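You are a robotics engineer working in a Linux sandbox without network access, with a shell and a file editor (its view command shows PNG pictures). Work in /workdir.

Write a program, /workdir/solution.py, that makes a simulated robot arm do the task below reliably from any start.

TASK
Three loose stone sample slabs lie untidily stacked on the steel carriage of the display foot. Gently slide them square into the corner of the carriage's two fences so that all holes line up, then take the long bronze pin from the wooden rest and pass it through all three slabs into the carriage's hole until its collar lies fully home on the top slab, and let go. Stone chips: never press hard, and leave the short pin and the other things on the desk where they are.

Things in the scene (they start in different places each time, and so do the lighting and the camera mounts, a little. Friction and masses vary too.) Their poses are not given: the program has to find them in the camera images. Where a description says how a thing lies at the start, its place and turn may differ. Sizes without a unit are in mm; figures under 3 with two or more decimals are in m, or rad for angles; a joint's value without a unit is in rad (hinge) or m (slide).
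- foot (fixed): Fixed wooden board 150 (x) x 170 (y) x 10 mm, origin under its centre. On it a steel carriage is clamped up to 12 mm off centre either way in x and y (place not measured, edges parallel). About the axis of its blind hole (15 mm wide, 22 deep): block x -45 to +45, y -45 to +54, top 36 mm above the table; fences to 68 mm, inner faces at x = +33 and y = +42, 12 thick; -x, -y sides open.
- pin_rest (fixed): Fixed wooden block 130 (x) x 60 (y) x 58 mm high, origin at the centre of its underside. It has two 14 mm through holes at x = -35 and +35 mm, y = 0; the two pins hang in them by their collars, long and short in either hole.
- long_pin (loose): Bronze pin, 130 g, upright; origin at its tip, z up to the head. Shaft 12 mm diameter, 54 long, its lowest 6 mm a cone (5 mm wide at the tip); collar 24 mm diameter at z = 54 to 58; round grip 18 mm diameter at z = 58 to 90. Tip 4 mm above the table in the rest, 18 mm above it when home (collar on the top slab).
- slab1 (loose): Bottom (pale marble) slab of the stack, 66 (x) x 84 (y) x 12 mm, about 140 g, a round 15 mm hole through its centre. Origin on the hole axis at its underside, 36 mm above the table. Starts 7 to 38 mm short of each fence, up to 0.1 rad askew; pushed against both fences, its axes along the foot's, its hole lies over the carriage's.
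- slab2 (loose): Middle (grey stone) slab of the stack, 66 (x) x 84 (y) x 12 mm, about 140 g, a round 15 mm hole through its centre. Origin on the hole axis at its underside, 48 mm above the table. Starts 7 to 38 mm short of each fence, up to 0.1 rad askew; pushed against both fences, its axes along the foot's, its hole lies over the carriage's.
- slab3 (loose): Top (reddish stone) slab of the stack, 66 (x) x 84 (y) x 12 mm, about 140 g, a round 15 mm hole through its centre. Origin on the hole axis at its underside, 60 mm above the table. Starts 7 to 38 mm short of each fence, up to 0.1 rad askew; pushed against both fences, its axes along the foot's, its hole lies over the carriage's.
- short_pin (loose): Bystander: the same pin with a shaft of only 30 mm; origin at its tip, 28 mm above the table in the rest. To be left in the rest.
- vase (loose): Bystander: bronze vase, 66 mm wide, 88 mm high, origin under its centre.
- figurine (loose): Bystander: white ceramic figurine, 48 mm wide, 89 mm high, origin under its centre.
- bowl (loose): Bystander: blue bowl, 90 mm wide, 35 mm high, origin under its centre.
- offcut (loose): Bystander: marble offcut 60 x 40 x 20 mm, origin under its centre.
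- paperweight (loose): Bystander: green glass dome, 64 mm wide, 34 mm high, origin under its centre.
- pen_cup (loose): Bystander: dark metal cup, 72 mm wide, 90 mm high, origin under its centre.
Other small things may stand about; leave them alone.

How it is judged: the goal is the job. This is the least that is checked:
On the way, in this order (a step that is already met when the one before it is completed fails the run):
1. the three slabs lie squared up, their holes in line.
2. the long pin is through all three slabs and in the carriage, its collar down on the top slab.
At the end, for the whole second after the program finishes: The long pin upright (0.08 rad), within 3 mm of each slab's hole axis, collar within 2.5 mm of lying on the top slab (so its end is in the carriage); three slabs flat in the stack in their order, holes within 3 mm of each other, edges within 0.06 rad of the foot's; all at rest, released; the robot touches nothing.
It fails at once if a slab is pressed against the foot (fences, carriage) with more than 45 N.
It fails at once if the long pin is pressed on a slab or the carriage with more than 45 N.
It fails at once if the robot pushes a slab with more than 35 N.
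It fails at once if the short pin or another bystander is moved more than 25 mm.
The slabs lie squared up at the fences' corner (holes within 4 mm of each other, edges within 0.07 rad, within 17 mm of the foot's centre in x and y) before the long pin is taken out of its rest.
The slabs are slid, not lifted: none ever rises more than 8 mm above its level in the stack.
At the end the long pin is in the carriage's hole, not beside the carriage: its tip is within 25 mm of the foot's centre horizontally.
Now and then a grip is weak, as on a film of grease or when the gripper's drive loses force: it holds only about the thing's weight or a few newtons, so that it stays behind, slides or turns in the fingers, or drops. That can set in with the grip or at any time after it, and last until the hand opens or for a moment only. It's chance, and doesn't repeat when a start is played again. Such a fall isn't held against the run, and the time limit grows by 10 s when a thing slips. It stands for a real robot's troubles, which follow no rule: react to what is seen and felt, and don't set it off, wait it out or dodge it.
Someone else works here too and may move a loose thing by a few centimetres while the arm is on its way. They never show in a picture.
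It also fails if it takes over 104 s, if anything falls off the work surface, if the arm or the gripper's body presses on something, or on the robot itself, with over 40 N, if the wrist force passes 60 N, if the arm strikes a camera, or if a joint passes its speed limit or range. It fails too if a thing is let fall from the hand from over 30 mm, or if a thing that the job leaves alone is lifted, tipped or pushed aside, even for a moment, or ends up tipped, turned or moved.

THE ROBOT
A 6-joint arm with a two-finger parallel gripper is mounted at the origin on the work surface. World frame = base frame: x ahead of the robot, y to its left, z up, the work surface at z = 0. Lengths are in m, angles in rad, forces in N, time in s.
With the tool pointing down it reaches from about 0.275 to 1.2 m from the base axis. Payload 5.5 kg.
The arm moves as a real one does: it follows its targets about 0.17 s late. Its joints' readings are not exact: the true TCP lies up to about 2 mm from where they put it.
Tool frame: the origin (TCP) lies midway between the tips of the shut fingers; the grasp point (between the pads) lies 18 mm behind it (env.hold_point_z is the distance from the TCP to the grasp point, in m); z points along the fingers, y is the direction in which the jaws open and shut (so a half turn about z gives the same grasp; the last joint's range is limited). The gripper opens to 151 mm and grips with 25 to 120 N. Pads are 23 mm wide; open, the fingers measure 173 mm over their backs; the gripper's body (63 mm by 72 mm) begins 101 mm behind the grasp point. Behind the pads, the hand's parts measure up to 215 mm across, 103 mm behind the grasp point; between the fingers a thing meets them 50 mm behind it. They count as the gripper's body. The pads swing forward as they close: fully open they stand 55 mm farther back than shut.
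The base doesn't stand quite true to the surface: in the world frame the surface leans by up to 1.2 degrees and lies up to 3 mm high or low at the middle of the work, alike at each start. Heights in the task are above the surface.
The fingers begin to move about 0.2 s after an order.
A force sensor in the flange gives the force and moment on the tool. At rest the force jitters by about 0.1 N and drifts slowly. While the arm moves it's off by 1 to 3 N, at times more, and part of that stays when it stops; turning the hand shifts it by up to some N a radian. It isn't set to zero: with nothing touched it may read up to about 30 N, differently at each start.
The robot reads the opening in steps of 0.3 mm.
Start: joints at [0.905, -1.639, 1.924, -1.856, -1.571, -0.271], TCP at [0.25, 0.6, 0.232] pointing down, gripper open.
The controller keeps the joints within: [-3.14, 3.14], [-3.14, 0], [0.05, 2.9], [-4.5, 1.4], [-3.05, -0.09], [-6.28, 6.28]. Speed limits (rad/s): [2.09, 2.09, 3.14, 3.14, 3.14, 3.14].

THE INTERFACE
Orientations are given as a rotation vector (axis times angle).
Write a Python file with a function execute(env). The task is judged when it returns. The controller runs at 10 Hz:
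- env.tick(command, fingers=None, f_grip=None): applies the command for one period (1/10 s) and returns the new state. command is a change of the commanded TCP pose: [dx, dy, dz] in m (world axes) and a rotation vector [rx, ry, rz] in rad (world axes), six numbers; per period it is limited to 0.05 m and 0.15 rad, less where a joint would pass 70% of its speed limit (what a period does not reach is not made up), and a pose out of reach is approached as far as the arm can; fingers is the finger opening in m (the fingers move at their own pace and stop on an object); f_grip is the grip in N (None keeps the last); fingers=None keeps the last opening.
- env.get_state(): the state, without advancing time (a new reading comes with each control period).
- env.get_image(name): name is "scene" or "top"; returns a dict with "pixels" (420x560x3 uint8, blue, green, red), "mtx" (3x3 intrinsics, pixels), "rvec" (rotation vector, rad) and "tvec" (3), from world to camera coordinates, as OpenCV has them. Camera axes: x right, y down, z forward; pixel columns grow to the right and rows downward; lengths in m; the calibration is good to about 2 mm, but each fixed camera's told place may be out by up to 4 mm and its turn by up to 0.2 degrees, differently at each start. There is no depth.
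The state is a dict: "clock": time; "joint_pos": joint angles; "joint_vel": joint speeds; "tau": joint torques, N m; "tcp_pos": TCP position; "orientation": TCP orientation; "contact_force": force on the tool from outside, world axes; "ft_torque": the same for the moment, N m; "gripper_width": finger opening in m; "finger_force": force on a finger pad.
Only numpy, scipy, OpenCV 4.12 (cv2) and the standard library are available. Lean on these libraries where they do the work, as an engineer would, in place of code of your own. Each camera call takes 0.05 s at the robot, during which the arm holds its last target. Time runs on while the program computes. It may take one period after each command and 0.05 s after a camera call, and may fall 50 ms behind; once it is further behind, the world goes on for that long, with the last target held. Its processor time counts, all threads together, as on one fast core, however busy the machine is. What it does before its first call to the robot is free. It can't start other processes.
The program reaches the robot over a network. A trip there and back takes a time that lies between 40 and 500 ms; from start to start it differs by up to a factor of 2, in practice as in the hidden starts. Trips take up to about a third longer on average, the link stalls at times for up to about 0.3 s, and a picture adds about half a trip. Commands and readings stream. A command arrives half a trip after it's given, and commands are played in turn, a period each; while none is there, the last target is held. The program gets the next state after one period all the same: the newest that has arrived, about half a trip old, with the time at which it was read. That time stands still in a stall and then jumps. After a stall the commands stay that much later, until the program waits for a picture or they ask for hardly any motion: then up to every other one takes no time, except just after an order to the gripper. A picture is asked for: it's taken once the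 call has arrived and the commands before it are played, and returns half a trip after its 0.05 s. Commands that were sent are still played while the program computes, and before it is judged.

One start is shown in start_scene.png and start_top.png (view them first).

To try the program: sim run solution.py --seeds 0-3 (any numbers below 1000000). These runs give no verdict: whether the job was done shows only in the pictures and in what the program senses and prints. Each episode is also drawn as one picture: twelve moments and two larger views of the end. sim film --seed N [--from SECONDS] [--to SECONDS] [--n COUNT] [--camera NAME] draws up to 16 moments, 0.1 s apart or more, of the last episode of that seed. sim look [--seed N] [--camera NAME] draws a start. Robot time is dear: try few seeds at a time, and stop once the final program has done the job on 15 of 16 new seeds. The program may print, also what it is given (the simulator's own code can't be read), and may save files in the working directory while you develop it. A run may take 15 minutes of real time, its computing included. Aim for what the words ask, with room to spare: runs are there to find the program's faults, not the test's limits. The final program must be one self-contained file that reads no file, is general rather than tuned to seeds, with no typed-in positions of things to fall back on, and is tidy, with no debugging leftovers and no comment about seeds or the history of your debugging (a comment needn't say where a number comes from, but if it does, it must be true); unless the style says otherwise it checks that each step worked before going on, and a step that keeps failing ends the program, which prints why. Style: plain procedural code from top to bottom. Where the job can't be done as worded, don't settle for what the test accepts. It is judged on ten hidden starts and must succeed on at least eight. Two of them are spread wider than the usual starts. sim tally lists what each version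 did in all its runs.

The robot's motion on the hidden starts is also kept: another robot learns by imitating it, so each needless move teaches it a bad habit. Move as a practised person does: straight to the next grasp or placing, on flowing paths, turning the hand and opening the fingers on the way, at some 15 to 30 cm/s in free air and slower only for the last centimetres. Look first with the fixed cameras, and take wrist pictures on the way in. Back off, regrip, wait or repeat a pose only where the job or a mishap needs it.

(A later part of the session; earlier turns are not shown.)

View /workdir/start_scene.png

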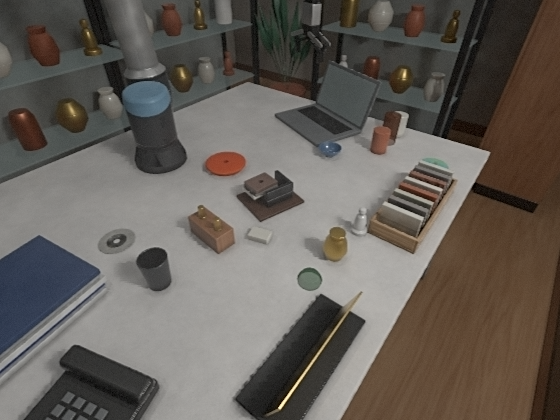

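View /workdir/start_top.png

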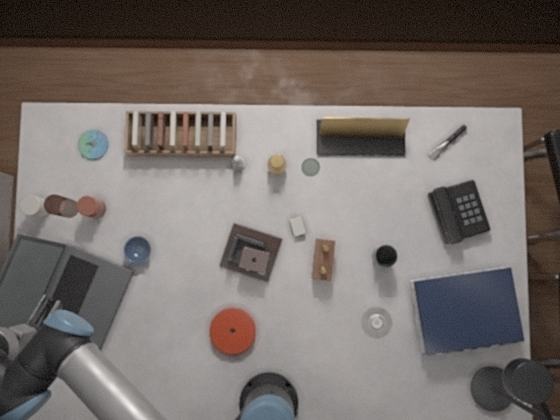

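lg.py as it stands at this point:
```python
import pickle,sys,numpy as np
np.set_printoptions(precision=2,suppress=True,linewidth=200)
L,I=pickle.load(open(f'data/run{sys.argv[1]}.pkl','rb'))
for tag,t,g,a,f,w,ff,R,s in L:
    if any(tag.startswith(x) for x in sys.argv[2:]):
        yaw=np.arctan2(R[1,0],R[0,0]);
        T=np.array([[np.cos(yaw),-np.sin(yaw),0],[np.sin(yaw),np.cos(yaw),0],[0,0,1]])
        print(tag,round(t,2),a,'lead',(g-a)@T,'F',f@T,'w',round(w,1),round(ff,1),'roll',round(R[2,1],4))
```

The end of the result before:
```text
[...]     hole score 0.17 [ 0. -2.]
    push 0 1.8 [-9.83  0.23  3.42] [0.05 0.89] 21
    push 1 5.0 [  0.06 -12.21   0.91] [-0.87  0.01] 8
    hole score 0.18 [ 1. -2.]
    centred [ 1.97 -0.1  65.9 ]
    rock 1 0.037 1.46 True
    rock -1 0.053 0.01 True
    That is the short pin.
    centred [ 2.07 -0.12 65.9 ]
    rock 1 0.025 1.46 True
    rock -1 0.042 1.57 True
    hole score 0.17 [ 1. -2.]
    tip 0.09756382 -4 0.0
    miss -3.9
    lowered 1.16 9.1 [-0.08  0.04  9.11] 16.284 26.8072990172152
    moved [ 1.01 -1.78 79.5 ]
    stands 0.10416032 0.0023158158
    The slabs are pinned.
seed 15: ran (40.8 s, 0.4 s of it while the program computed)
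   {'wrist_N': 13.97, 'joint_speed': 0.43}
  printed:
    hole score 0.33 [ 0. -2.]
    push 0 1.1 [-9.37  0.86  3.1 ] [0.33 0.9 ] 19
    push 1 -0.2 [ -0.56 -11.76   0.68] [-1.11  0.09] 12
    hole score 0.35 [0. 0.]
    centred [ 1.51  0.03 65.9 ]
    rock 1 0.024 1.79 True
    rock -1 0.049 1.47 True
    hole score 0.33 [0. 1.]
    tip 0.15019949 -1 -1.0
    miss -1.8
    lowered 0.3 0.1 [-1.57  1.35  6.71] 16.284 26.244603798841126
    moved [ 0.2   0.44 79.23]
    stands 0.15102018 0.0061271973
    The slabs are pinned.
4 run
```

```bash
cd /workdir && python3 - <<'P'
import pickle,numpy as np
from scipy.spatial.transform import Rotation as R
for seed in (8,12,14,15):
    L,I=pickle.load(open(f'data/run{seed}.pkl','rb'))
    n=0;prev=None
    for tag,t,g,a,f,w,ff,M,s in L:
        if tag=='tilt':
            if prev!='tilt':
                n+=1;M0=M
                if n<=2:print('\nseed',seed,n,end=': ')
            if n<=2:
                h=M0[:,0];ang=R.from_matrix(M@M0.T).as_rotvec()@h
                print(f"{ang*1000:.0f}:{-f@np.cross([0,0,1],h)-9.3*ang:.1f}",end=' ')
        prev=tag
P
echo; python3 lg.py 8 push | tail -n +14| awk '{print}' | cut -c1-100; python3 lg.py 14 push lower | cut -c1-100 | tail -n 130
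```

```text

seed 8 1: 0:0.2 1:0.0 4:-0.0 8:0.1 14:0.6 20:1.2 25:1.8 29:1.6 22:0.6 9:0.1 -2:0.0 -10:0.0 -17:0.0 -23:0.0 -29:0.0 -35:0.0 -41:0.0 -46:0.0 -53:0.1 -58:0.1 -63:0.1 -66:0.1 -67:0.1 -65:-0.0 -52:0.1 
seed 8 2: 0:0.3 1:0.1 4:-0.0 8:0.8 14:1.5 19:2.4 23:2.3 16:0.8 3:-0.1 -8:0.1 -16:0.1 -22:0.0 -27:0.0 -33:0.0 -39:0.0 -44:-0.3 -50:-0.6 -56:-0.9 -62:-0.8 -65:-0.7 -67:-0.7 -67:-0.8 -65:-0.7 -52:-0.0 
seed 12 1: 0:0.1 0:0.0 2:0.0 7:0.0 12:0.1 18:-0.0 24:0.6 29:1.5 35:2.4 41:3.0 37:1.7 25:0.1 8:-0.0 -6:-0.1 -15:-0.0 -21:0.0 -25:-0.0 -31:-0.5 -36:-1.3 -42:-2.3 -47:-3.0 -43:-1.6 
seed 14 1: 0:-0.0 1:-0.1 4:-0.1 8:-0.0 14:-0.0 20:-0.1 26:0.1 31:0.7 37:1.5 43:2.0 47:2.0 40:0.8 25:-0.0 9:-0.1 -3:-0.1 -12:-0.0 -19:-0.1 -24:-0.0 -30:-0.0 -35:0.0 -42:-0.0 -48:-0.0 -51:-0.0 -53:-0.0 -54:-0.0 -52:-0.1 -43:-0.1 
seed 14 2: 0:-0.0 1:-0.1 4:-0.0 8:-0.0 14:-0.0 19:0.3 25:1.5 31:2.5 35:2.8 28:1.1 13:0.0 -3:-0.1 -15:-0.1 -21:-0.0 -26:0.0 -31:-0.1 -36:-0.8 -42:-1.6 -47:-2.0 -51:-1.9 -42:-0.8 
seed 15 1: 0:0.1 0:0.0 3:-0.0 7:-0.0 13:0.0 18:1.0 24:1.8 30:2.6 35:2.8 30:1.5 17:0.1 1:-0.1 -12:-0.1 -20:-0.1 -23:-0.0 -27:-0.0 -32:-0.1 -37:-0.6 -43:-1.2 -49:-1.5 -55:-1.5 -60:-0.9 -53:-0.6 
push 7.19 [ 558.49 -219.4    39.43] lead [2.24 0.19 0.04] F [-4.56 -0.69  2.29] w 40.0 2.4 roll 0.00
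push 7.29 [ 559.22 -219.09   39.39] lead [1.93 0.11 0.1 ] F [-4.39 -0.69  1.74] w 40.0 2.3 roll 0.00
push 7.39 [ 559.79 -218.93   39.41] lead [1.76 0.13 0.08] F [-4.36 -0.66  2.21] w 40.0 2.3 roll 0.00
push 7.49 [ 560.34 -218.74   39.41] lead [1.51 0.1  0.09] F [-4.25 -0.62  2.91] w 40.0 2.2 roll 0.00
push 7.59 [ 560.8  -218.6    39.44] lead [1.49 0.1  0.08] F [-4.19 -0.63  2.78] w 40.0 2.2 roll 0.00
push 7.69 [ 561.17 -218.5    39.44] lead [1.59 0.11 0.1 ] F [-5.19 -0.61  3.42] w 40.0 2.7 roll 0.00
push 7.79 [ 561.42 -218.49   39.44] lead [1.77 0.16 0.12] F [-7.68 -0.31  5.42] w 40.0 4.0 roll 0.00
push 7.89 [ 561.66 -218.45   39.46] lead [1.86 0.19 0.15] F [-10.49   0.16   7.8 ] w 40.0 5.5 roll 0
push 7.99 [ 561.95 -218.38   39.5 ] lead [1.59 0.22 0.17] F [-12.92   0.4    9.67] w 40.0 6.8 roll 0
push 8.09 [ 562.15 -218.32   39.51] lead [1.37 0.24 0.24] F [-15.04   0.78  11.51] w 40.0 8.0 roll 0
push 8.19 [ 562.26 -218.32   39.58] lead [1.21 0.29 0.25] F [-15.75   0.83  11.59] w 40.0 8.3 roll 0
push 8.29 [ 562.29 -218.32   39.64] lead [1.13 0.33 0.29] F [-15.53   0.62  10.72] w 40.0 8.2 roll 0
push 8.39 [ 562.28 -218.19   39.62] lead [1.05 0.21 0.39] F [-13.71   0.43   8.45] w 40.0 7.1 roll 0
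push 8.49 [ 562.3  -218.03   39.61] lead [0.96 0.08 0.47] F [-10.57   1.05   4.97] w 40.0 5.4 roll 0
push 8.59 [ 562.36 -217.97   39.67] lead [0.9  0.07 0.45] F [-9.76 -0.24  3.  ] w 40.0 5.0 roll -0.0
push 8.69 [ 562.33 -217.88   39.63] lead [ 0.93 -0.03  0.51] F [-8.85 -0.27  2.17] w 40.0 4.5 roll -
push 8.79 [ 562.31 -217.77   39.67] lead [ 0.97 -0.15  0.48] F [-8.24 -0.08  1.61] w 40.0 4.1 roll -
push 8.89 [ 562.36 -217.72   39.7 ] lead [ 0.96 -0.19  0.46] F [-8.15 -0.09  1.2 ] w 40.0 4.1 roll -
push 8.99 [ 562.33 -217.68   39.68] lead [ 1.03 -0.23  0.48] F [-8.1  -0.07  1.23] w 40.0 4.1 roll -
push 9.09 [ 562.41 -217.68   39.71] lead [ 1.01 -0.21  0.45] F [-8.32 -0.01  1.6 ] w 40.0 4.2 roll -
push 9.19 [ 562.39 -217.69   39.69] lead [ 1.09 -0.2   0.48] F [-8.67  0.03  1.22] w 40.0 4.4 roll -
push 9.29 [ 562.47 -217.68   39.71] lead [ 1.07 -0.19  0.46] F [-9.04  0.07  1.87] w 40.0 4.6 roll -
push 9.39 [ 562.48 -217.62   39.68] lead [ 1.07 -0.24  0.5 ] F [-9.36  0.13  2.2 ] w 40.0 4.8 roll -
push 9.49 [ 562.47 -217.65   39.69] lead [ 1.13 -0.21  0.5 ] F [-9.7   0.17  2.56] w 40.0 5.0 roll -
push 9.59 [ 562.54 -217.66   39.72] lead [ 1.11 -0.18  0.48] F [-9.93  0.18  2.23] w 40.0 5.1 roll -
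push 9.69 [ 562.56 -217.67   39.73] lead [ 1.12 -0.16  0.48] F [-10.19   0.19   2.51] w 40.0 5.2 rol
push 9.79 [ 562.57 -217.66   39.73] lead [ 1.14 -0.16  0.49] F [-10.21   0.25   2.53] w 40.0 5.2 rol
push 9.89 [ 562.6  -217.64   39.75] lead [-1.53 -0.17  0.48] F [-10.47   0.18   2.66] w 40.0 5.4 rol
push 12.69 [ 625.21 -275.9    40.51] lead [ 4.98 -0.07 -1.21] F [ 0.   -0.    0.51] w 40.0 0.0 roll 
push 12.79 [ 625.12 -275.48   39.7 ] lead [ 9.56 -0.02 -0.4 ] F [-0.21 -0.02  0.5 ] w 40.0 0.0 roll 
push 12.89 [ 624.32 -273.14   39.42] lead [12.09 -0.03 -0.12] F [-0.1  -0.03 -0.04] w 40.0 0.0 roll 
push 12.99 [ 623.08 -269.36   39.31] lead [11.61 -0.   -0.01] F [-0.02 -0.01 -0.24] w 40.0 0.0 roll 
push 13.09 [ 621.67 -265.08   39.29] lead [9.29 0.01 0.01] F [ 0.1  -0.03 -0.22] w 40.0 0.0 roll -0.
push 13.19 [ 620.37 -261.28   39.26] lead [ 7.75 -0.02  0.04] F [ 0.11 -0.   -0.13] w 40.0 0.0 roll 
push 13.29 [ 619.38 -258.35   39.25] lead [ 6.86 -0.03  0.05] F [ 0.08 -0.02  0.06] w 40.0 0.0 roll 
push 13.39 [ 618.63 -255.89   39.33] lead [ 5.99  0.04 -0.03] F [-0.74 -0.3   0.14] w 40.0 0.4 roll 
push 13.49 [ 617.9  -253.66   39.33] lead [ 5.1   0.06 -0.03] F [-0.86 -0.08  0.25] w 40.0 0.5 roll 
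push 13.59 [ 617.22 -251.81   39.35] lead [ 4.42  0.   -0.05] F [-3.    0.35  2.02] w 40.0 1.7 roll 
push 13.69 [ 616.82 -250.51   39.53] lead [ 4.23  0.04 -0.22] F [-3.1   0.61  0.29] w 40.0 1.7 roll 
push 13.79 [ 616.35 -249.17   39.54] lead [ 3.56  0.04 -0.24] F [-3.39  0.94  0.66] w 40.0 1.8 roll 
push 13.89 [ 615.95 -247.98   39.55] lead [ 3.09  0.05 -0.25] F [-3.55  1.07  0.43] w 40.0 1.9 roll 
push 13.99 [ 615.62 -247.01   39.53] lead [ 2.76  0.08 -0.23] F [-3.63  1.24  0.02] w 40.0 2.0 roll 
push 14.09 [ 615.26 -246.18   39.5 ] lead [ 2.44  0.04 -0.2 ] F [-3.73  1.32  0.15] w 40.0 2.0 roll 
push 14.19 [ 615.04 -245.55   39.55] lead [ 2.26  0.06 -0.25] F [-3.79  1.4   0.41] w 40.0 2.0 roll 
push 14.29 [ 614.8  -244.93   39.55] lead [ 1.97  0.06 -0.25] F [-3.84  1.42  0.37] w 40.0 2.0 roll 
push 14.39 [ 614.55 -244.42   39.53] lead [ 1.78  0.02 -0.23] F [-3.8   1.42  0.29] w 40.0 2.0 roll 
push 14.49 [ 614.37 -243.93   39.46] lead [ 1.56  0.05 -0.16] F [-3.84  1.39  0.54] w 40.0 2.0 roll 
push 14.59 [ 614.22 -243.6    39.51] lead [ 1.59  0.04 -0.21] F [-3.81  1.37  0.61] w 40.0 2.0 roll 
push 14.69 [ 614.11 -243.28   39.54] lead [ 1.61  0.07 -0.24] F [-3.8   1.33  0.47] w 40.0 2.0 roll 
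push 14.79 [ 613.94 -242.95   39.52] lead [ 1.58  0.05 -0.22] F [-3.75  1.28  0.03] w 40.0 2.0 roll 
push 14.89 [ 613.8  -242.6    39.53] lead [ 1.58  0.05 -0.23] F [-3.71  1.25 -0.2 ] w 40.0 2.0 roll 
push 14.99 [ 613.67 -242.25   39.51] lead [ 1.57  0.07 -0.21] F [-3.71  1.2   0.05] w 40.0 2.0 roll 
push 15.09 [ 613.52 -241.89   39.51] lead [ 1.56  0.08 -0.21] F [-3.68  1.18  0.13] w 40.0 2.0 roll 
push 15.19 [ 613.39 -241.6    39.53] lead [ 1.64  0.07 -0.23] F [-3.66  1.17  0.42] w 40.0 1.9 roll 
push 15.29 [ 613.21 -241.2    39.49] lead [ 1.51  0.06 -0.19] F [-3.67  1.15  0.86] w 40.0 1.9 roll 
push 15.39 [ 613.09 -240.9    39.52] lead [ 1.62  0.07 -0.22] F [-3.6   1.13  0.24] w 40.0 1.9 roll 
push 15.49 [ 612.93 -240.56   39.49] lead [ 1.58  0.06 -0.19] F [-3.62  1.12  0.42] w 40.0 1.9 roll 
push 15.59 [ 612.76 -240.2    39.52] lead [ 1.55  0.04 -0.22] F [-3.61  1.09  0.18] w 40.0 1.9 roll 
push 15.69 [ 612.63 -239.82   39.49] lead [ 1.54  0.06 -0.19] F [-3.4   1.04 -0.15] w 40.0 1.8 roll 
push 15.79 [ 612.52 -239.49   39.51] lead [ 1.58  0.09 -0.21] F [-3.32  0.97  0.44] w 40.0 1.8 roll 
push 15.89 [ 612.33 -239.1    39.49] lead [ 1.51  0.06 -0.19] F [-3.24  0.88  0.55] w 40.0 1.7 roll 
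push 15.99 [ 612.19 -238.78   39.47] lead [ 1.58  0.05 -0.17] F [-3.15  0.8   0.03] w 40.0 1.7 roll 
push 16.09 [ 612.04 -238.43   39.49] lead [ 1.55  0.03 -0.19] F [-3.08  0.73 -0.06] w 40.0 1.6 roll 
push 16.19 [ 611.91 -238.01   39.47] lead [ 1.48  0.06 -0.17] F [-3.05  0.64 -0.36] w 40.0 1.6 roll 
push 16.29 [ 611.74 -237.67   39.45] lead [ 1.54  0.03 -0.15] F [-2.98  0.57  0.03] w 40.0 1.6 roll 
push 16.39 [ 611.62 -237.3    39.46] lead [ 1.54  0.04 -0.16] F [-2.95  0.5   0.18] w 40.0 1.5 roll 
push 16.49 [ 611.51 -236.98   39.49] lead [ 1.58  0.05 -0.19] F [-3.68  0.59  0.31] w 40.0 1.9 roll 
push 16.59 [ 611.48 -236.76   39.61] lead [ 1.72  0.11 -0.31] F [-4.89  0.7   0.51] w 40.0 2.6 roll 
push 16.69 [ 611.39 -236.54   39.68] lead [ 1.77  0.11 -0.38] F [-5.96  0.98  0.17] w 40.0 3.1 roll 
push 16.79 [ 611.27 -236.36   39.74] lead [ 1.82  0.07 -0.44] F [-6.83  1.44  0.18] w 40.0 3.6 roll 
push 16.89 [ 611.21 -236.18   39.81] lead [ 1.88  0.12 -0.51] F [-7.75  1.83  0.14] w 40.0 4.1 roll 
push 16.99 [ 611.09 -236.01   39.81] lead [ 1.91  0.1  -0.51] F [-8.48  2.21 -0.09] w 40.0 4.5 roll 
push 17.09 [ 610.99 -235.83   39.86] lead [ 1.94  0.12 -0.56] F [-9.09  2.56  0.34] w 40.0 4.8 roll 
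push 17.19 [ 610.91 -235.74   39.92] lead [ 1.87  0.14 -0.62] F [-9.79  2.77  0.39] w 40.0 5.1 roll 
push 17.29 [ 610.79 -235.59   39.9 ] lead [ 1.72  0.13 -0.6 ] F [-10.24   3.01   0.28] w 40.0 5.4 ro
push 17.39 [ 610.68 -235.54   39.92] lead [ 1.67  0.13 -0.62] F [-10.5    3.1   -0.02] w 40.0 5.5 ro
push 17.49 [ 610.64 -235.57   40.01] lead [ 1.71  0.16 -0.71] F [-10.57   3.04   0.13] w 40.0 5.5 ro
push 17.59 [ 610.55 -235.47   39.93] lead [ 1.61  0.17 -0.63] F [-10.58   3.07  -0.01] w 40.0 5.5 ro
push 17.69 [ 610.46 -235.51   39.97] lead [ 1.63  0.16 -0.67] F [-10.67   3.12   0.22] w 40.0 5.6 ro
push 17.79 [ 610.37 -235.46   39.96] lead [ 1.58  0.17 -0.66] F [-10.72   3.1   -0.07] w 40.0 5.6 ro
push 17.89 [ 610.31 -235.5    39.92] lead [ 1.62  0.18 -0.62] F [-10.58   2.92  -0.26] w 40.0 5.5 ro
push 17.99 [ 610.23 -235.49   39.94] lead [ 1.61  0.17 -0.64] F [-10.37   2.94  -0.06] w 40.0 5.4 ro
push 18.09 [ 610.15 -235.48   39.96] lead [ 1.6   0.17 -0.66] F [-10.34   2.84  -0.03] w 40.0 5.4 ro
push 18.19 [ 610.09 -235.48   39.95] lead [ 1.6   0.19 -0.65] F [-10.32   2.49  -0.5 ] w 40.0 5.4 ro
push 18.29 [ 610.06 -235.43   39.96] lead [ 1.57  0.24 -0.66] F [-10.3    2.24  -0.37] w 40.0 5.4 ro
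push 18.39 [ 610.01 -235.44   39.98] lead [ 1.59  0.24 -0.68] F [-10.35   1.95  -0.63] w 40.0 5.4 ro
push 18.49 [ 609.95 -235.43   39.96] lead [ 1.58  0.24 -0.66] F [-10.44   1.68  -0.59] w 40.0 5.4 ro
push 18.59 [ 609.9  -235.39   39.98] lead [ 1.55  0.24 -0.68] F [-10.5    1.48  -0.85] w 40.0 5.5 ro
push 18.69 [ 609.84 -235.45   39.99] lead [ 1.62  0.2  -0.69] F [-10.56   1.28  -1.03] w 40.0 5.5 ro
push 18.79 [ 609.82 -235.45   40.01] lead [ 1.63  0.22 -0.71] F [-10.62   1.09  -1.28] w 40.0 5.5 ro
push 18.89 [ 609.79 -235.4    39.98] lead [ 1.59  0.24 -0.68] F [-10.71   0.97  -1.12] w 40.0 5.6 ro
push 18.99 [ 609.79 -235.45   40.02] lead [ 1.66  0.25 -0.72] F [-10.78   0.82  -1.38] w 40.0 5.6 ro
push 19.09 [ 609.71 -235.38   39.99] lead [ 1.59  0.21 -0.69] F [-10.83   0.71  -1.5 ] w 40.0 5.6 ro
push 19.19 [ 609.7  -235.4    40.01] lead [-1.48  0.2  -0.71] F [-10.91   0.61  -1.24] w 40.0 5.7 ro
lower_pin 33.44 [646.31  91.57 140.26] lead [ 0.01 -0.16 -6.27] F [-0.03  0.11  0.13] w 16.3 25.8 ro
lower_pin 33.54 [646.35  91.58 137.73] lead [ 0.01 -0.12 -5.13] F [-0.04  0.12  0.53] w 16.3 25.8 ro
lower_pin 33.64 [646.31  91.58 135.52] lead [ 0.   -0.15 -3.93] F [-0.04  0.14  0.5 ] w 16.3 25.8 ro
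lower_pin 33.74 [646.34  91.59 133.74] lead [ 0.   -0.11 -3.04] F [-0.07  0.12  0.87] w 16.3 25.8 ro
lower_pin 33.83 [646.33  91.54 132.47] lead [ 0.04 -0.13 -2.47] F [-0.04  0.09  0.67] w 16.3 25.8 ro
lower_pin 33.94 [646.31  91.55 131.31] lead [ 0.03 -0.15 -1.84] F [-0.05  0.1   0.75] w 16.3 25.8 ro
lower_pin 34.03 [646.34  91.6  130.55] lead [-0.01 -0.1  -2.25] F [-0.06  0.16  1.62] w 16.3 25.8 ro
lower_pin 34.14 [646.31  91.59 129.73] lead [-0.01 -0.13 -2.18] F [-0.14  0.04  1.52] w 16.3 25.8 ro
lower_pin 34.23 [646.43  91.58 128.99] lead [ 0.02 -0.01 -2.26] F [-0.32 -0.3   2.15] w 16.3 25.9 ro
lower_pin 34.34 [646.54  91.54 128.16] lead [ 0.07  0.07 -2.17] F [-0.58 -0.62  3.1 ] w 16.3 26.0 ro
lower_pin 34.44 [646.7   91.46 127.53] lead [ 0.17  0.19 -2.37] F [-0.86 -0.92  3.94] w 16.3 26.1 ro
lower_pin 34.54 [646.79  91.47 126.84] lead [ 0.16  0.25 -2.3 ] F [-1.09 -1.26  4.42] w 16.3 26.2 ro
lower_pin 34.64 [646.81  91.42 125.98] lead [ 0.17  0.21 -2.14] F [-1.43 -2.13  2.16] w 16.3 26.1 ro
lower_pin 34.74 [646.87  91.38 125.31] lead [ 0.17  0.18 -2.32] F [-1.59 -2.15  2.35] w 16.3 26.1 ro
lower_pin 34.84 [646.93  91.37 124.58] lead [ 0.14  0.16 -2.4 ] F [-1.63 -2.11  2.36] w 16.3 26.1 ro
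lower_pin 34.94 [647.01  91.35 123.85] lead [ 0.12  0.15 -2.82] F [-1.59 -2.12  2.48] w 16.3 26.1 ro
lower_pin 35.04 [647.06  91.29 123.01] lead [ 0.14  0.12 -3.15] F [-1.54 -2.05  2.41] w 16.3 26.1 ro
lower_pin 35.14 [647.14  91.3  122.  ] lead [ 0.1   0.13 -3.48] F [-1.48 -2.02  2.82] w 16.3 26.1 ro
lower_pin 35.24 [647.21  91.25 120.88] lead [ 0.11  0.11 -3.99] F [-1.45 -1.92  2.43] w 16.3 26.1 ro
lower_pin 35.34 [647.3   91.2  119.65] lead [ 0.13  0.11 -4.54] F [-1.38 -1.85  2.31] w 16.3 26.1 ro
lower_pin 35.44 [647.37  91.17 118.19] lead [ 0.13  0.11 -4.54] F [-1.33 -1.76  2.58] w 16.3 26.1 ro
lower_pin 35.54 [647.45  91.17 116.57] lead [ 0.1   0.13 -4.38] F [-1.31 -1.73  2.46] w 16.3 26.1 ro
lower_pin 35.63 [647.46  91.11 115.1 ] lead [ 0.12  0.06 -4.53] F [-1.21 -1.69  2.38] w 16.3 26.1 ro
lower_pin 35.74 [647.65  91.07 113.5 ] lead [ 0.17  0.17 -4.39] F [-1.33 -2.15  2.22] w 16.3 26.1 ro
lower_pin 35.84 [647.66  91.07 111.93] lead [ 0.12  0.11 -4.43] F [-1.39 -2.17  2.7 ] w 16.3 26.1 ro
lower_pin 35.94 [647.77  91.05 110.45] lead [ 0.12  0.14 -4.52] F [-1.39 -2.16  2.17] w 16.3 26.1 ro
lower_pin 36.04 [647.87  91.01 108.93] lead [ 0.13  0.15 -4.48] F [-1.33 -2.09  2.54] w 16.3 26.1 ro
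lower_pin 36.14 [647.97  90.96 107.34] lead [ 0.16  0.15 -4.42] F [-1.29 -2.03  2.16] w 16.3 26.1 ro
lower_pin 36.24 [648.    91.02 105.8 ] lead [ 0.07  0.13 -4.45] F [-1.25 -1.91  2.27] w 16.3 26.1 ro
lower_pin 36.34 [648.05  90.95 104.23] lead [ 0.1   0.1  -4.43] F [-1.17 -1.81  2.57] w 16.3 26.1 ro
lower_pin 36.44 [648.19  90.88 102.76] lead [ 0.16  0.15 -4.54] F [-1.3  -0.36  5.94] w 16.3 26.6 ro
lower_pin 36.54 [648.27  90.76 101.3 ] lead [0.25 0.18 0.92] F [-1.82  0.81  6.44] w 16.3 26.5 roll 
lower_pin 36.64 [648.25  90.76 100.19] lead [0.19 0.2  0.52] F [-1.93  1.06  5.66] w 16.3 26.5 roll 
lower_pin 36.74 [647.93  90.76 100.56] lead [ 0.04 -0.08 -1.02] F [-1.88 -0.18 -1.52] w 16.3 25.5 ro
lower_pin 36.84 [647.97  90.74 100.62] lead [ 0.   -0.05 -0.9 ] F [-1.72 -0.07  0.62] w 16.3 25.7 ro
lower_pin 36.94 [648.07  90.62 100.24] lead [ 0.08  0.01 -0.7 ] F [-1.43  0.74  3.09] w 16.3 26.0 ro
lower_pin 37.04 [648.08  90.56  99.95] lead [ 0.09  0.03 -1.12] F [-1.32  0.79  2.87] w 16.3 26.1 ro
lower_pin 37.14 [648.11  90.57  99.72] lead [ 0.05  0.09 -1.61] F [-1.24  0.87  3.14] w 16.3 26.1 ro
lower_pin 37.24 [648.08  90.51  99.23] lead [ 0.05  0.08 -1.9 ] F [-1.2   0.83  3.43] w 16.3 26.1 ro
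lower_pin 37.33 [648.08  90.49  98.7 ] lead [ 0.03  0.1  -2.58] F [-1.13  0.78  3.3 ] w 16.3 26.1 ro
lower_pin 37.44 [648.08  90.44  97.89] lead [ 0.04  0.11 -3.23] F [-1.05  0.77  3.57] w 16.3 26.1 ro
lower_pin 37.54 [648.12  90.35  96.96] lead [ 0.1   0.16 -4.32] F [-1.03  0.74  3.97] w 16.3 26.1 ro
lower_pin 37.64 [648.14  90.28  95.7 ] lead [ 0.13  0.19 -4.74] F [-1.    0.75  3.52] w 16.3 26.1 ro
lower_pin 37.74 [648.07  90.31  94.06] lead [ 0.05  0.15 -4.35] F [-0.96  0.74  4.73] w 16.3 26.2 ro
lower_pin 37.84 [648.11  90.17  92.43] lead [ 0.16  0.19 -4.37] F [-0.92  0.66  4.63] w 16.3 26.2 ro
lower_pin 37.93 [648.15  90.16  91.07] lead [ 0.15  0.24 -4.64] F [-0.77  1.02  7.12] w 16.3 26.5 ro
lower_pin 38.04 [648.36  90.13  89.69] lead [0.21 0.48 0.84] F [-0.47  1.43  9.6 ] w 16.3 26.8 roll 
lower_pin 38.14 [648.43  90.06  88.68] lead [0.28 0.58 0.44] F [-0.39  0.64  8.99] w 16.3 26.8 roll 
lower_pin 38.24 [648.01  90.17  88.97] lead [ 0.05  0.22 -0.88] F [-0.79 -2.56 -3.12] w 16.3 25.5 ro
lower_pin 38.34 [647.91  90.19  88.97] lead [-0.02  0.04 -0.78] F [-0.81 -2.9  -1.45] w 16.3 25.6 ro
lower_pin 38.44 [648.1   90.11  88.79] lead [ 0.07  0.1  -0.83] F [-0.43 -1.26  4.15] w 16.3 26.4 ro
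lower_pin 38.54 [648.28  90.05  88.72] lead [ 0.16  0.21 -1.24] F [-0.27 -0.53  5.67] w 16.3 26.5 ro
lower_pin 38.64 [648.37  90.06  88.49] lead [ 0.17  0.29 -1.13] F [-0.22 -0.08  6.55] w 16.3 26.5 ro
lower_pin 38.74 [648.41  90.05  88.18] lead [ 0.18  0.32 -1.1 ] F [-0.18  0.08  6.53] w 16.3 26.6 ro
lower_pin 38.84 [648.43  90.07  87.94] lead [ 0.16  0.35 -1.22] F [-0.09  0.26  6.56] w 16.3 26.6 ro
lower_pin 38.93 [648.47  90.04  87.7 ] lead [ 0.19  0.38 -1.26] F [-0.09  0.33  6.66] w 16.3 26.6 ro
lower_pin 39.04 [648.48  90.01  87.39] lead [ 0.22  0.4  -1.23] F [-0.06  0.41  6.64] w 16.3 26.6 ro
lower_pin 39.14 [648.5   89.98  87.11] lead [ 0.25  0.43 -0.27] F [-0.06  0.45  7.22] w 16.3 26.6 ro
lower_pin 39.24 [648.48  90.04  86.89] lead [ 0.19  0.43 -0.37] F [-0.08  0.4   7.6 ] w 16.3 26.7 ro
lower_pin 39.34 [648.4   90.09  86.94] lead [ 0.12  0.39 -0.67] F [-0.16 -0.33  5.6 ] w 16.3 26.5 ro
lower_pin 39.44 [648.44  90.01  86.93] lead [ 0.2   0.4  -0.66] F [-0.15 -0.19  6.38] w 16.3 26.5 ro
lower_pin 39.54 [648.46  89.99  86.85] lead [ 0.22  0.4  -0.64] F [-0.02  0.32  7.45] w 16.3 26.6 ro
lower_pin 39.64 [648.47  90.    86.82] lead [ 0.21  0.43 -0.73] F [-0.04  0.26  7.55] w 16.3 26.6 ro
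lower_pin 39.74 [648.44  90.01  86.69] lead [ 0.19  0.41 -0.66] F [0.01 0.36 7.78] w 16.3 26.6 roll 
lower_pin 39.84 [648.46  89.98  86.64] lead [ 0.23  0.43 -0.78] F [0.02 0.29 7.53] w 16.3 26.6 roll 
lower_pin 39.93 [648.47  90.    86.57] lead [ 0.21  0.45 -0.81] F [-0.01  0.3   7.31] w 16.3 26.7 ro
lower_pin 40.04 [648.5   89.97  86.45] lead [ 0.25  0.49 -0.79] F [-0.01  0.27  7.67] w 16.3 26.7 ro
lower_pin 40.14 [648.43  90.02  86.29] lead [ 0.18  0.45 -0.8 ] F [0.01 0.24 7.75] w 16.3 26.7 roll 
lower_pin 40.23 [648.48  90.01  86.23] lead [ 0.21  0.5  -0.92] F [0.02 0.23 7.57] w 16.3 26.7 roll 
lower_pin 40.34 [648.51  89.95  86.12] lead [ 0.27  0.52 -0.92] F [0.02 0.17 7.78] w 16.3 26.6 roll 
lower_pin 40.44 [648.47  89.98  85.95] lead [ 0.23  0.49 -0.9 ] F [0.02 0.15 7.98] w 16.3 26.6 roll 
lower_pin 40.54 [648.47  89.95  85.8 ] lead [ 0.26  0.49 -0.96] F [0.02 0.17 7.86] w 16.3 26.7 roll 
lower_pin 40.64 [648.47  90.    85.69] lead [ 0.22  0.51 -1.02] F [0.02 0.13 8.29] w 16.3 26.6 roll 
lower_pin 40.74 [648.48  89.96  85.52] lead [ 0.25  0.51 -1.  ] F [0.01 0.11 8.04] w 16.3 26.6 roll 
lower_pin 40.83 [648.52  89.97  85.4 ] lead [ 0.26  0.56 -1.09] F [0.03 0.1  7.94] w 16.3 26.6 roll 
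lower_pin 40.94 [648.48  89.95  85.17] lead [ 0.27  0.52 -1.01] F [0.04 0.15 8.13] w 16.3 26.7 roll 
lower_pin 41.04 [648.46  89.97  84.96] lead [ 0.24  0.51 -1.07] F [0.05 0.12 8.5 ] w 16.3 26.6 roll 
lower_pin 41.14 [648.48  89.95  84.82] lead [ 0.27  0.53 -1.17] F [0.03 0.17 8.43] w 16.3 26.7 roll 
lower_pin 41.24 [648.47  89.96  84.61] lead [ 0.26  0.53 -1.14] F [0.03 0.08 8.3 ] w 16.3 26.7 roll 
lower_pin 41.34 [648.47  89.96  84.4 ] lead [ 0.26  0.53 -1.17] F [0.04 0.07 8.16] w 16.3 26.7 roll 
lower_pin 41.44 [648.47  89.98  84.16] lead [ 0.24  0.53 -1.17] F [0.04 0.07 7.9 ] w 16.3 26.7 roll 
lower_pin 41.54 [648.53  89.94  83.99] lead [ 0.3   0.58 -1.28] F [0.05 0.07 7.94] w 16.3 26.7 roll 
lower_pin 41.64 [648.51  89.95  83.77] lead [ 0.28  0.57 -1.28] F [0.05 0.09 8.62] w 16.3 26.7 roll 
lower_pin 41.74 [648.5   89.97  83.49] lead [ 0.27  0.57 -1.24] F [0.04 0.06 8.56] w 16.3 26.7 roll 
lower_pin 41.84 [648.48  90.    83.26] lead [ 0.23  0.56 -0.3 ] F [0.06 0.04 8.75] w 16.3 26.7 roll 
lower_pin 41.94 [648.49  89.95  83.09] lead [ 0.28  0.56 -0.39] F [ 0.06 -0.04  8.75] w 16.3 26.7 ro
lower_pin 42.04 [648.4   89.94  83.16] lead [ 0.28  0.46 -0.67] F [-0.11 -0.86  6.08] w 16.3 26.5 ro
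lower_pin 42.13 [648.42  89.98  83.17] lead [ 0.24  0.47 -0.66] F [-0.12 -0.9   6.26] w 16.3 26.5 ro
lower_pin 42.24 [648.47  90.01  83.15] lead [ 0.21  0.49 -0.67] F [-0.04 -0.29  8.  ] w 16.3 26.6 ro
lower_pin 42.34 [648.47  89.96  83.12] lead [ 0.26  0.47 -0.7 ] F [0.03 0.03 8.27] w 16.3 26.7 roll 
lower_pin 42.44 [648.51  89.96  83.07] lead [ 0.27  0.51 -0.7 ] F [0.04 0.13 8.4 ] w 16.3 26.8 roll 
lower_pin 42.54 [648.51  89.95  83.04] lead [ 0.28  0.51 -0.77] F [0.05 0.24 8.51] w 16.3 26.8 roll 
lower_pin 42.64 [648.54  89.96  83.01] lead [ 0.28  0.55 -0.79] F [0.08 0.16 8.59] w 16.3 26.8 roll 
lower_pin 42.74 [648.52  89.93  82.9 ] lead [ 0.31  0.53 -0.74] F [0.08 0.16 8.34] w 16.3 26.8 roll 
lower_pin 42.84 [648.54  90.01  82.86] lead [ 0.24  0.58 -0.85] F [0.07 0.19 8.29] w 16.3 26.8 roll 
lower_pin 42.94 [648.52  89.97  82.79] lead [ 0.28  0.56 -0.86] F [0.08 0.18 8.54] w 16.3 26.8 roll 
lower_pin 43.04 [648.51  89.95  82.65] lead [ 0.3   0.54 -0.82] F [0.06 0.04 8.15] w 16.3 26.8 roll 
lower_pin 43.14 [648.52  89.96  82.58] lead [ 0.29  0.56 -0.93] F [0.05 0.11 8.47] w 16.3 26.8 roll 
lower_pin 43.24 [648.47  89.97  82.44] lead [ 0.27  0.52 -0.89] F [0.05 0.01 8.22] w 16.3 26.8 roll 
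lower_pin 43.34 [648.47  90.02  82.29] lead [ 0.22  0.53 -0.91] F [ 0.06 -0.01  8.5 ] w 16.3 26.8 ro
lower_pin 43.44 [648.51  89.96  82.22] lead [ 0.3   0.55 -1.02] F [0.05 0.04 8.59] w 16.3 26.8 roll 
lower_pin 43.54 [648.47  90.    82.02] lead [ 0.24  0.52 -0.93] F [ 0.06 -0.03  8.71] w 16.3 26.8 ro
lower_pin 43.63 [648.55  89.97  81.96] lead [ 0.3   0.59 -1.1 ] F [ 0.05 -0.07  8.38] w 16.3 26.8 ro
lower_pin 43.74 [648.49  89.98  81.75] lead [ 0.27  0.54 -0.98] F [0.06 0.   8.3 ] w 16.3 26.8 roll 
lower_pin 43.84 [648.47  89.99  81.55] lead [ 0.26  0.51 -1.03] F [ 0.07 -0.08  8.46] w 16.3 26.8 ro
lower_pin 43.93 [648.51  89.98  81.45] lead [ 0.28  0.55 -1.14] F [ 0.07 -0.    8.55] w 16.3 26.8 ro
lower_pin 44.03 [648.49  89.96  81.25] lead [ 0.31  0.53 -1.  ] F [ 0.1  -0.09  8.19] w 16.3 26.8 ro
lower_pin 44.14 [648.52  89.99  81.1 ] lead [ 0.28  0.56 -0.96] F [ 0.09 -0.04  8.82] w 16.3 26.8 ro
lower_pin 44.24 [648.5   90.03  80.91] lead [ 0.25  0.55 -0.86] F [ 0.11 -0.01  8.81] w 16.3 26.8 ro
lower_pin 44.34 [648.53  90.02  80.81] lead [ 0.26  0.57 -0.9 ] F [0.1  0.06 8.71] w 16.3 26.8 roll 
lower_pin 44.44 [648.51  89.98  80.72] lead [ 0.31  0.55 -0.91] F [ 0.07 -0.01  8.47] w 16.3 26.8 ro
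lower_pin 44.54 [648.49  89.99  80.59] lead [ 0.29  0.53 -0.86] F [ 0.08 -0.02  8.41] w 16.3 26.8 ro
lower_pin 44.64 [648.53  90.01  80.49] lead [ 0.28  0.57 -0.91] F [0.1  0.01 8.35] w 16.3 26.8 roll 
lower_pin 44.74 [648.5   90.01  80.37] lead [ 0.28  0.55 -0.88] F [ 0.12 -0.04  8.51] w 16.3 26.8 ro
lower_pin 44.84 [648.49  90.01  80.22] lead [ 0.28  0.54 -0.38] F [ 0.1  -0.04  8.51] w 16.3 26.8 ro
lower_pin 44.94 [648.51  90.05  80.22] lead [ 0.25  0.56 -0.56] F [ 0.12 -0.08  8.37] w 16.3 26.8 ro
lower_pin 45.04 [648.56  90.01  80.3 ] lead [ 0.31  0.6  -0.68] F [ 0.02 -0.53  7.09] w 16.3 26.8 ro
lower_pin 45.14 [648.49  90.    80.24] lead [ 0.29  0.52 -0.58] F [ 0.01 -0.45  7.54] w 16.3 26.7 ro
lower_pin 45.24 [648.52  90.03  80.22] lead [ 0.28  0.53 -0.66] F [ 0.   -0.25  8.  ] w 16.3 26.7 ro
lower_pin 45.34 [648.5   90.02  80.22] lead [ 0.28  0.5  -0.72] F [ 0.05 -0.1   8.04] w 16.3 26.7 ro
lower_pin 45.44 [648.55  90.06  80.21] lead [ 0.26  0.55 -0.75] F [0.06 0.13 8.8 ] w 16.3 26.8 roll 
lower_pin 45.54 [648.5   90.05  80.09] lead [ 0.26  0.51 -0.65] F [0.06 0.18 8.91] w 16.3 26.8 roll 
lower_pin 45.64 [648.56  90.03  80.09] lead [ 0.29  0.57 -0.82] F [0.06 0.19 8.63] w 16.3 26.8 roll 
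lower_pin 45.74 [648.59  90.05  80.06] lead [ 0.28  0.61 -0.81] F [0.07 0.19 8.6 ] w 16.3 26.8 roll 
lower_pin 45.83 [648.56  90.05  79.96] lead [ 0.28  0.59 -0.78] F [0.04 0.16 8.86] w 16.3 26.8 roll 
lower_pin 45.94 [648.55  90.06  79.88] lead [ 0.27  0.59 -0.82] F [0.02 0.12 8.97] w 16.3 26.8 roll 
lower_pin 46.03 [648.53  90.01  79.81] lead [ 0.31  0.55 -0.87] F [0.03 0.14 8.99] w 16.3 26.8 roll 
lower_pin 46.14 [648.51  90.05  79.72] lead [ 0.27  0.56 -0.87] F [0.04 0.06 8.67] w 16.3 26.8 roll 
lower_pin 46.24 [648.57  90.04  79.66] lead [ 0.29  0.61 -0.94] F [0.06 0.07 9.11] w 16.3 26.8 roll 
lower_pin 46.34 [648.52  90.05  79.53] lead [0.27 0.56 0.22] F [0.03 0.04 8.74] w 16.3 26.8 roll 0.0
```

```bash
cd /workdir && python3 lg.py 14 push | cut -c1-100 | awk 'NR>20'; sim film --seed 14 --from 19 --to 19 --n 1 --camera top; cat q2.py; python3 - <<'P'
import pickle
for s in (8,14):
    L,I=pickle.load(open(f'data/run{s}.pkl','rb'))
    for i in I[:5]: print(i[0],i[4],i[3] and (i[3]['hole'],i[3]['slab'],i[3]['offsets']))
P
```

```text
push 7.11 [604.58  55.02  39.31] lead [1.54 0.02 0.2 ] F [-3.49 -0.13  1.07] w 40.0 1.8 roll 0.0001
push 7.21 [604.94  55.12  39.28] lead [1.57 0.01 0.23] F [-3.49 -0.12  1.38] w 40.0 1.8 roll 0.0001
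push 7.31 [605.35  55.25  39.3 ] lead [ 1.51 -0.02  0.21] F [-3.46 -0.11  1.24] w 40.0 1.8 roll 0.00
push 7.4 [605.76  55.31  39.32] lead [1.53 0.02 0.19] F [-3.46 -0.09  1.45] w 40.0 1.8 roll 0.0001
push 7.51 [606.17  55.45  39.3 ] lead [ 1.51 -0.01  0.21] F [-3.43 -0.1   1.05] w 40.0 1.8 roll 0.0
push 7.61 [606.5   55.54  39.29] lead [ 1.59 -0.02  0.23] F [-5.17 -0.04  2.7 ] w 40.0 2.7 roll 0.00
push 7.71 [606.86  55.63  39.31] lead [ 1.64 -0.01  0.22] F [-5.43  0.03  2.6 ] w 40.0 2.9 roll 0.00
push 7.81 [607.22  55.7   39.28] lead [1.65 0.01 0.26] F [-5.4   0.06  2.76] w 40.0 2.9 roll 0.0001
push 7.91 [607.61  55.84  39.28] lead [ 1.6  -0.02  0.29] F [-6.65  0.07  4.46] w 40.0 3.5 roll 0.00
push 8.01 [607.84  55.85  39.3 ] lead [1.84 0.03 0.3 ] F [-9.47  0.03  7.28] w 40.0 5.1 roll 0.0001
push 8.11 [608.03  55.91  39.27] lead [1.67 0.02 0.38] F [-12.07  -0.03   9.42] w 40.0 6.5 roll 0.00
push 8.21 [608.28  55.97  39.24] lead [1.42 0.02 0.48] F [-13.03  -0.13   9.76] w 40.0 7.0 roll 0.00
push 8.31 [608.39  55.97  39.25] lead [1.3  0.05 0.55] F [-14.37  -0.08  11.06] w 40.0 7.6 roll 0.00
push 8.41 [608.51  56.11  39.26] lead [ 1.11 -0.06  0.64] F [-11.97  -0.08   7.89] w 40.0 6.3 roll 0
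push 8.51 [608.49  56.11  39.29] lead [ 1.13 -0.07  0.67] F [-11.51  -0.2    6.96] w 40.0 6.1 roll -
push 8.61 [608.62  56.19  39.35] lead [ 0.99 -0.12  0.67] F [-7.45  0.37  2.44] w 40.0 3.9 roll -0.0
push 8.71 [608.69  56.28  39.41] lead [ 0.96 -0.17  0.62] F [-6.14  0.52  1.09] w 40.0 3.2 roll -0.0
push 8.81 [608.73  56.32  39.45] lead [ 1.   -0.19  0.58] F [-5.57  0.6   0.43] w 40.0 2.9 roll -0.0
push 8.91 [608.77  56.33  39.45] lead [ 1.06 -0.18  0.57] F [-5.52  0.61 -0.04] w 40.0 2.8 roll -0.0
push 9.01 [608.76  56.38  39.41] lead [ 1.16 -0.21  0.6 ] F [-5.83  0.61  0.32] w 40.0 3.0 roll -0.0
push 9.11 [608.84  56.38  39.47] lead [ 1.17 -0.18  0.54] F [-6.4   0.56  0.71] w 40.0 3.3 roll -0.0
push 9.21 [608.91  56.39  39.45] lead [ 1.19 -0.16  0.55] F [-7.17  0.58  1.94] w 40.0 3.7 roll -0.0
push 9.31 [608.91  56.4   39.41] lead [ 1.25 -0.15  0.6 ] F [-7.96  0.52  2.79] w 40.0 4.1 roll -0.0
push 9.41 [608.99  56.45  39.41] lead [ 1.22 -0.16  0.62] F [-8.7   0.53  3.27] w 40.0 4.5 roll -0.0
push 9.51 [609.04  56.42  39.45] lead [ 1.23 -0.11  0.6 ] F [-9.29  0.49  4.26] w 40.0 4.9 roll -0.0
push 9.61 [609.09  56.42  39.49] lead [ 1.23 -0.08  0.59] F [-9.72  0.45  4.37] w 40.0 5.1 roll -0.0
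push 9.71 [609.08  56.51  39.47] lead [ 1.25 -0.17  0.64] F [-10.02   0.39   4.68] w 40.0 5.2 roll -
push 9.81 [609.09  56.5   39.44] lead [ 1.27 -0.14  0.7 ] F [-9.99  0.36  4.23] w 40.0 5.2 roll -0.0
push 9.91 [609.09  56.56  39.48] lead [ 1.29 -0.2   0.69] F [-9.71  0.35  3.53] w 40.0 5.1 roll -0.0
push 10.01 [609.13  56.54  39.48] lead [ 1.29 -0.15  0.72] F [-9.83  0.23  3.42] w 40.0 5.1 roll -0.
push 10.11 [609.17  56.58  39.51] lead [-1.55 -0.19  0.69] F [-8.15  0.71  1.74] w 40.0 4.2 roll -0.
push 12.91 [666.71  -2.25  40.49] lead [ 4.98 -0.12 -1.19] F [-0.03 -0.    0.2 ] w 40.0 0.0 roll -0.
push 13.01 [666.69  -1.84  39.75] lead [ 9.57 -0.03 -0.45] F [-0.23 -0.02 -0.07] w 40.0 0.0 roll 0.0
push 13.11 [666.04   0.56  39.38] lead [12.09 -0.06 -0.08] F [-0.11 -0.04 -0.12] w 40.0 0.0 roll -0.
push 13.21 [665.08   4.35  39.32] lead [13.18 -0.03 -0.02] F [-0.05 -0.03 -0.06] w 40.0 0.0 roll 0.0
push 13.31 [663.9    8.82  39.29] lead [11.67 -0.04  0.01] F [-3.68  1.93  2.16] w 40.0 2.3 roll 0.0
push 13.41 [662.65  12.74  39.38] lead [10.24 -0.21 -0.07] F [-7.17  6.95  3.88] w 40.0 5.1 roll -0.
push 13.51 [661.82  16.57  39.43] lead [ 8.73  0.12 -0.09] F [-6.18  3.25  1.92] w 40.0 3.5 roll -0.
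push 13.61 [660.94  19.63  39.49] lead [ 7.65  0.12 -0.14] F [-6.18  3.26  2.12] w 40.0 3.4 roll -0.
push 13.71 [660.2   22.29  39.49] lead [ 6.64  0.16 -0.14] F [-5.56  2.74  1.31] w 40.0 3.1 roll -0.
push 13.81 [659.51  24.7   39.47] lead [ 5.63  0.17 -0.12] F [-4.96  2.16  0.91] w 40.0 2.7 roll -0.
push 13.91 [658.91  26.64  39.46] lead [ 4.95  0.13 -0.11] F [-4.56  1.84  0.99] w 40.0 2.5 roll -0.
push 14.01 [658.46  28.38  39.49] lead [ 4.26  0.18 -0.13] F [-4.01  1.4   0.89] w 40.0 2.2 roll 0.0
push 14.11 [657.96  29.83  39.45] lead [ 3.7  0.1 -0.1] F [-3.84  1.19  0.17] w 40.0 2.1 roll 0.0001
push 14.21 [657.62  31.08  39.47] lead [ 3.23  0.12 -0.13] F [-3.63  0.98 -0.08] w 40.0 2.0 roll 0.0
push 14.31 [657.25  32.2   39.42] lead [ 2.77  0.07 -0.08] F [-3.53  0.9   0.16] w 40.0 1.9 roll 0.0
push 14.41 [657.    33.09  39.46] lead [ 2.48  0.07 -0.13] F [-3.47  0.79  0.03] w 40.0 1.9 roll 0.0
push 14.51 [656.79  33.87  39.46] lead [ 2.18  0.08 -0.14] F [-3.41  0.7  -0.45] w 40.0 1.8 roll 0.0
push 14.6 [656.63  34.48  39.45] lead [ 1.99  0.1  -0.14] F [-3.38  0.63 -0.49] w 40.0 1.8 roll 0.00
push 14.71 [656.43  35.12  39.41] lead [ 1.67  0.08 -0.11] F [-3.31  0.62  0.38] w 40.0 1.8 roll 0.0
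push 14.81 [656.28  35.61  39.43] lead [ 1.52  0.08 -0.13] F [-3.25  0.51 -0.17] w 40.0 1.8 roll 0.0
push 14.91 [656.22  35.97  39.47] lead [ 1.56  0.13 -0.17] F [-3.26  0.45  0.11] w 40.0 1.8 roll 0.0
push 15.01 [656.09  36.41  39.45] lead [ 1.47  0.12 -0.15] F [-3.22  0.43  0.5 ] w 40.0 1.7 roll 0.0
push 15.1 [656.02  36.65  39.45] lead [ 1.68  0.12 -0.15] F [-4.58  0.52  0.67] w 40.0 2.5 roll 0.00
push 15.21 [655.95  36.91  39.52] lead [ 1.71  0.14 -0.22] F [-5.69  0.67  0.84] w 40.0 3.1 roll 0.0
push 15.3 [655.95  37.15  39.62] lead [ 1.8   0.21 -0.32] F [-6.85  0.74  1.08] w 40.0 3.6 roll 0.00
push 15.4 [655.93  37.4   39.66] lead [ 1.82  0.28 -0.36] F [-7.94  0.64  1.12] w 40.0 4.2 roll 0.00
push 15.51 [655.91  37.63  39.71] lead [ 1.89  0.33 -0.41] F [-8.98  0.52  1.19] w 40.0 4.8 roll 0.0
push 15.61 [655.9   37.77  39.77] lead [ 2.03  0.37 -0.46] F [-9.92  0.4   1.26] w 40.0 5.3 roll 0.0
push 15.71 [655.9   37.96  39.83] lead [ 1.87  0.42 -0.52] F [-10.78   0.26   1.15] w 40.0 5.8 roll 
push 15.81 [655.87  38.1   39.87] lead [ 1.75  0.44 -0.56] F [-11.51   0.19   1.25] w 40.0 6.2 roll 
push 15.91 [655.87  38.19  39.92] lead [ 1.67  0.47 -0.62] F [-11.96   0.09   1.01] w 40.0 6.4 roll 
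push 16.01 [655.87  38.29  39.96] lead [ 1.57  0.49 -0.65] F [-12.1  -0.    1. ] w 40.0 6.5 roll 0.0
push 16.11 [655.87  38.24  39.91] lead [ 1.61  0.48 -0.6 ] F [-12.15  -0.08   1.17] w 40.0 6.5 roll 
push 16.21 [655.88  38.28  39.96] lead [ 1.58  0.5  -0.65] F [-12.23  -0.06   0.78] w 40.0 6.5 roll 
push 16.31 [655.86  38.28  39.92] lead [ 1.57  0.48 -0.61] F [-12.21  -0.07   0.91] w 40.0 6.5 roll 
push 16.41 [655.85  38.34  39.96] lead [-1.57  0.48 -0.65] F [-12.24  -0.09   1.09] w 40.0 6.5 roll 
picture: /workdir/pics/part_27_14.png
import pickle,sys
from solution import *
np.set_printoptions(precision=2,suppress=True)
class E:
    def __init__(s,im):s.im=im
    def get_image(s,n):return s.im[n]
O=[]
for s in sys.argv[1:]:
    I=pickle.load(open(f'data/s{s}.pkl','rb'));e=E({n:I[n][0] for n in('top','scene')});d=survey(e);print(d,(d.hole-d.slab)@turn(d.hole[2]))
    r=[]
    for n in('top','scene'):
        v=look(e,n,d.offsets[n]);c=project(v,level(d.hole,40)).astype(int);h=36;K=8
        im=cv2.resize(e.im[n]['pixels'][c[1]-h:c[1]+h,c[0]-h:c[0]+h],None,fx=K,fy=K,interpolation=cv2.INTER_CUBIC);im=(255*(im/255)**.6).astype(np.uint8)
        for q in project(v,visible(v,CARRIAGE_EDGES,d.hole,[(CARRIAGE,d.hole)])[1]):cv2.circle(im,tuple(((q-c+h+.5)*K).astype(int)),1,(0,255,0))
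        r.append(im)
    O.append(np.vstack(r))
cv2.imwrite('z.png',np.hstack(O))
top 0.1667 None
scene 0.375 None
scene 4.5917 (array([ 6.03718762e+02, -1.82358459e+02,  3.22699082e-01]), array([ 5.95658860e+02, -2.06719248e+02,  2.35899082e-01]), {'top': array([-2.72918691,  0.80713476, -0.        ]), 'scene': array([ 2.72918691, -0.80713476,  0.        ])})
scene 22.0083 (array([ 5.98190982e+02, -1.82291577e+02,  3.22699082e-01]), array([ 5.98190982e+02, -1.82291577e+02,  3.22699082e-01]), {'top': array([2.79859226, 0.74025233, 0.        ]), 'scene': array([ 8.25696609, -0.87401719,  0.        ])})
top 0.1667 None
scene 0.3833 None
scene 3.8083 (array([6.46999228e+02, 9.69643465e+01, 2.55149541e-01]), array([6.34452214e+02, 6.29354998e+01, 2.59629541e-01]), {'top': array([-0.14172336, -0.39937642, -0.        ]), 'scene': array([0.14172336, 0.39937642, 0.        ])})
scene 18.425 (array([6.46478807e+02, 9.16377414e+01, 2.55149541e-01]), array([6.46478807e+02, 9.16377414e+01, 2.55149541e-01]), {'top': array([0.37869767, 4.92722865, 0.        ]), 'scene': array([0.66214438, 5.72598149, 0.        ])})
scene 32.7417 (array([6.46478807e+02, 9.16377414e+01, 2.55149541e-01]), array([6.46478807e+02, 9.16377414e+01, 2.55149541e-01]), {'top': array([0.37869767, 4.92722865, 0.        ]), 'scene': array([0.66214438, 5.72598149, 0.        ])})
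```

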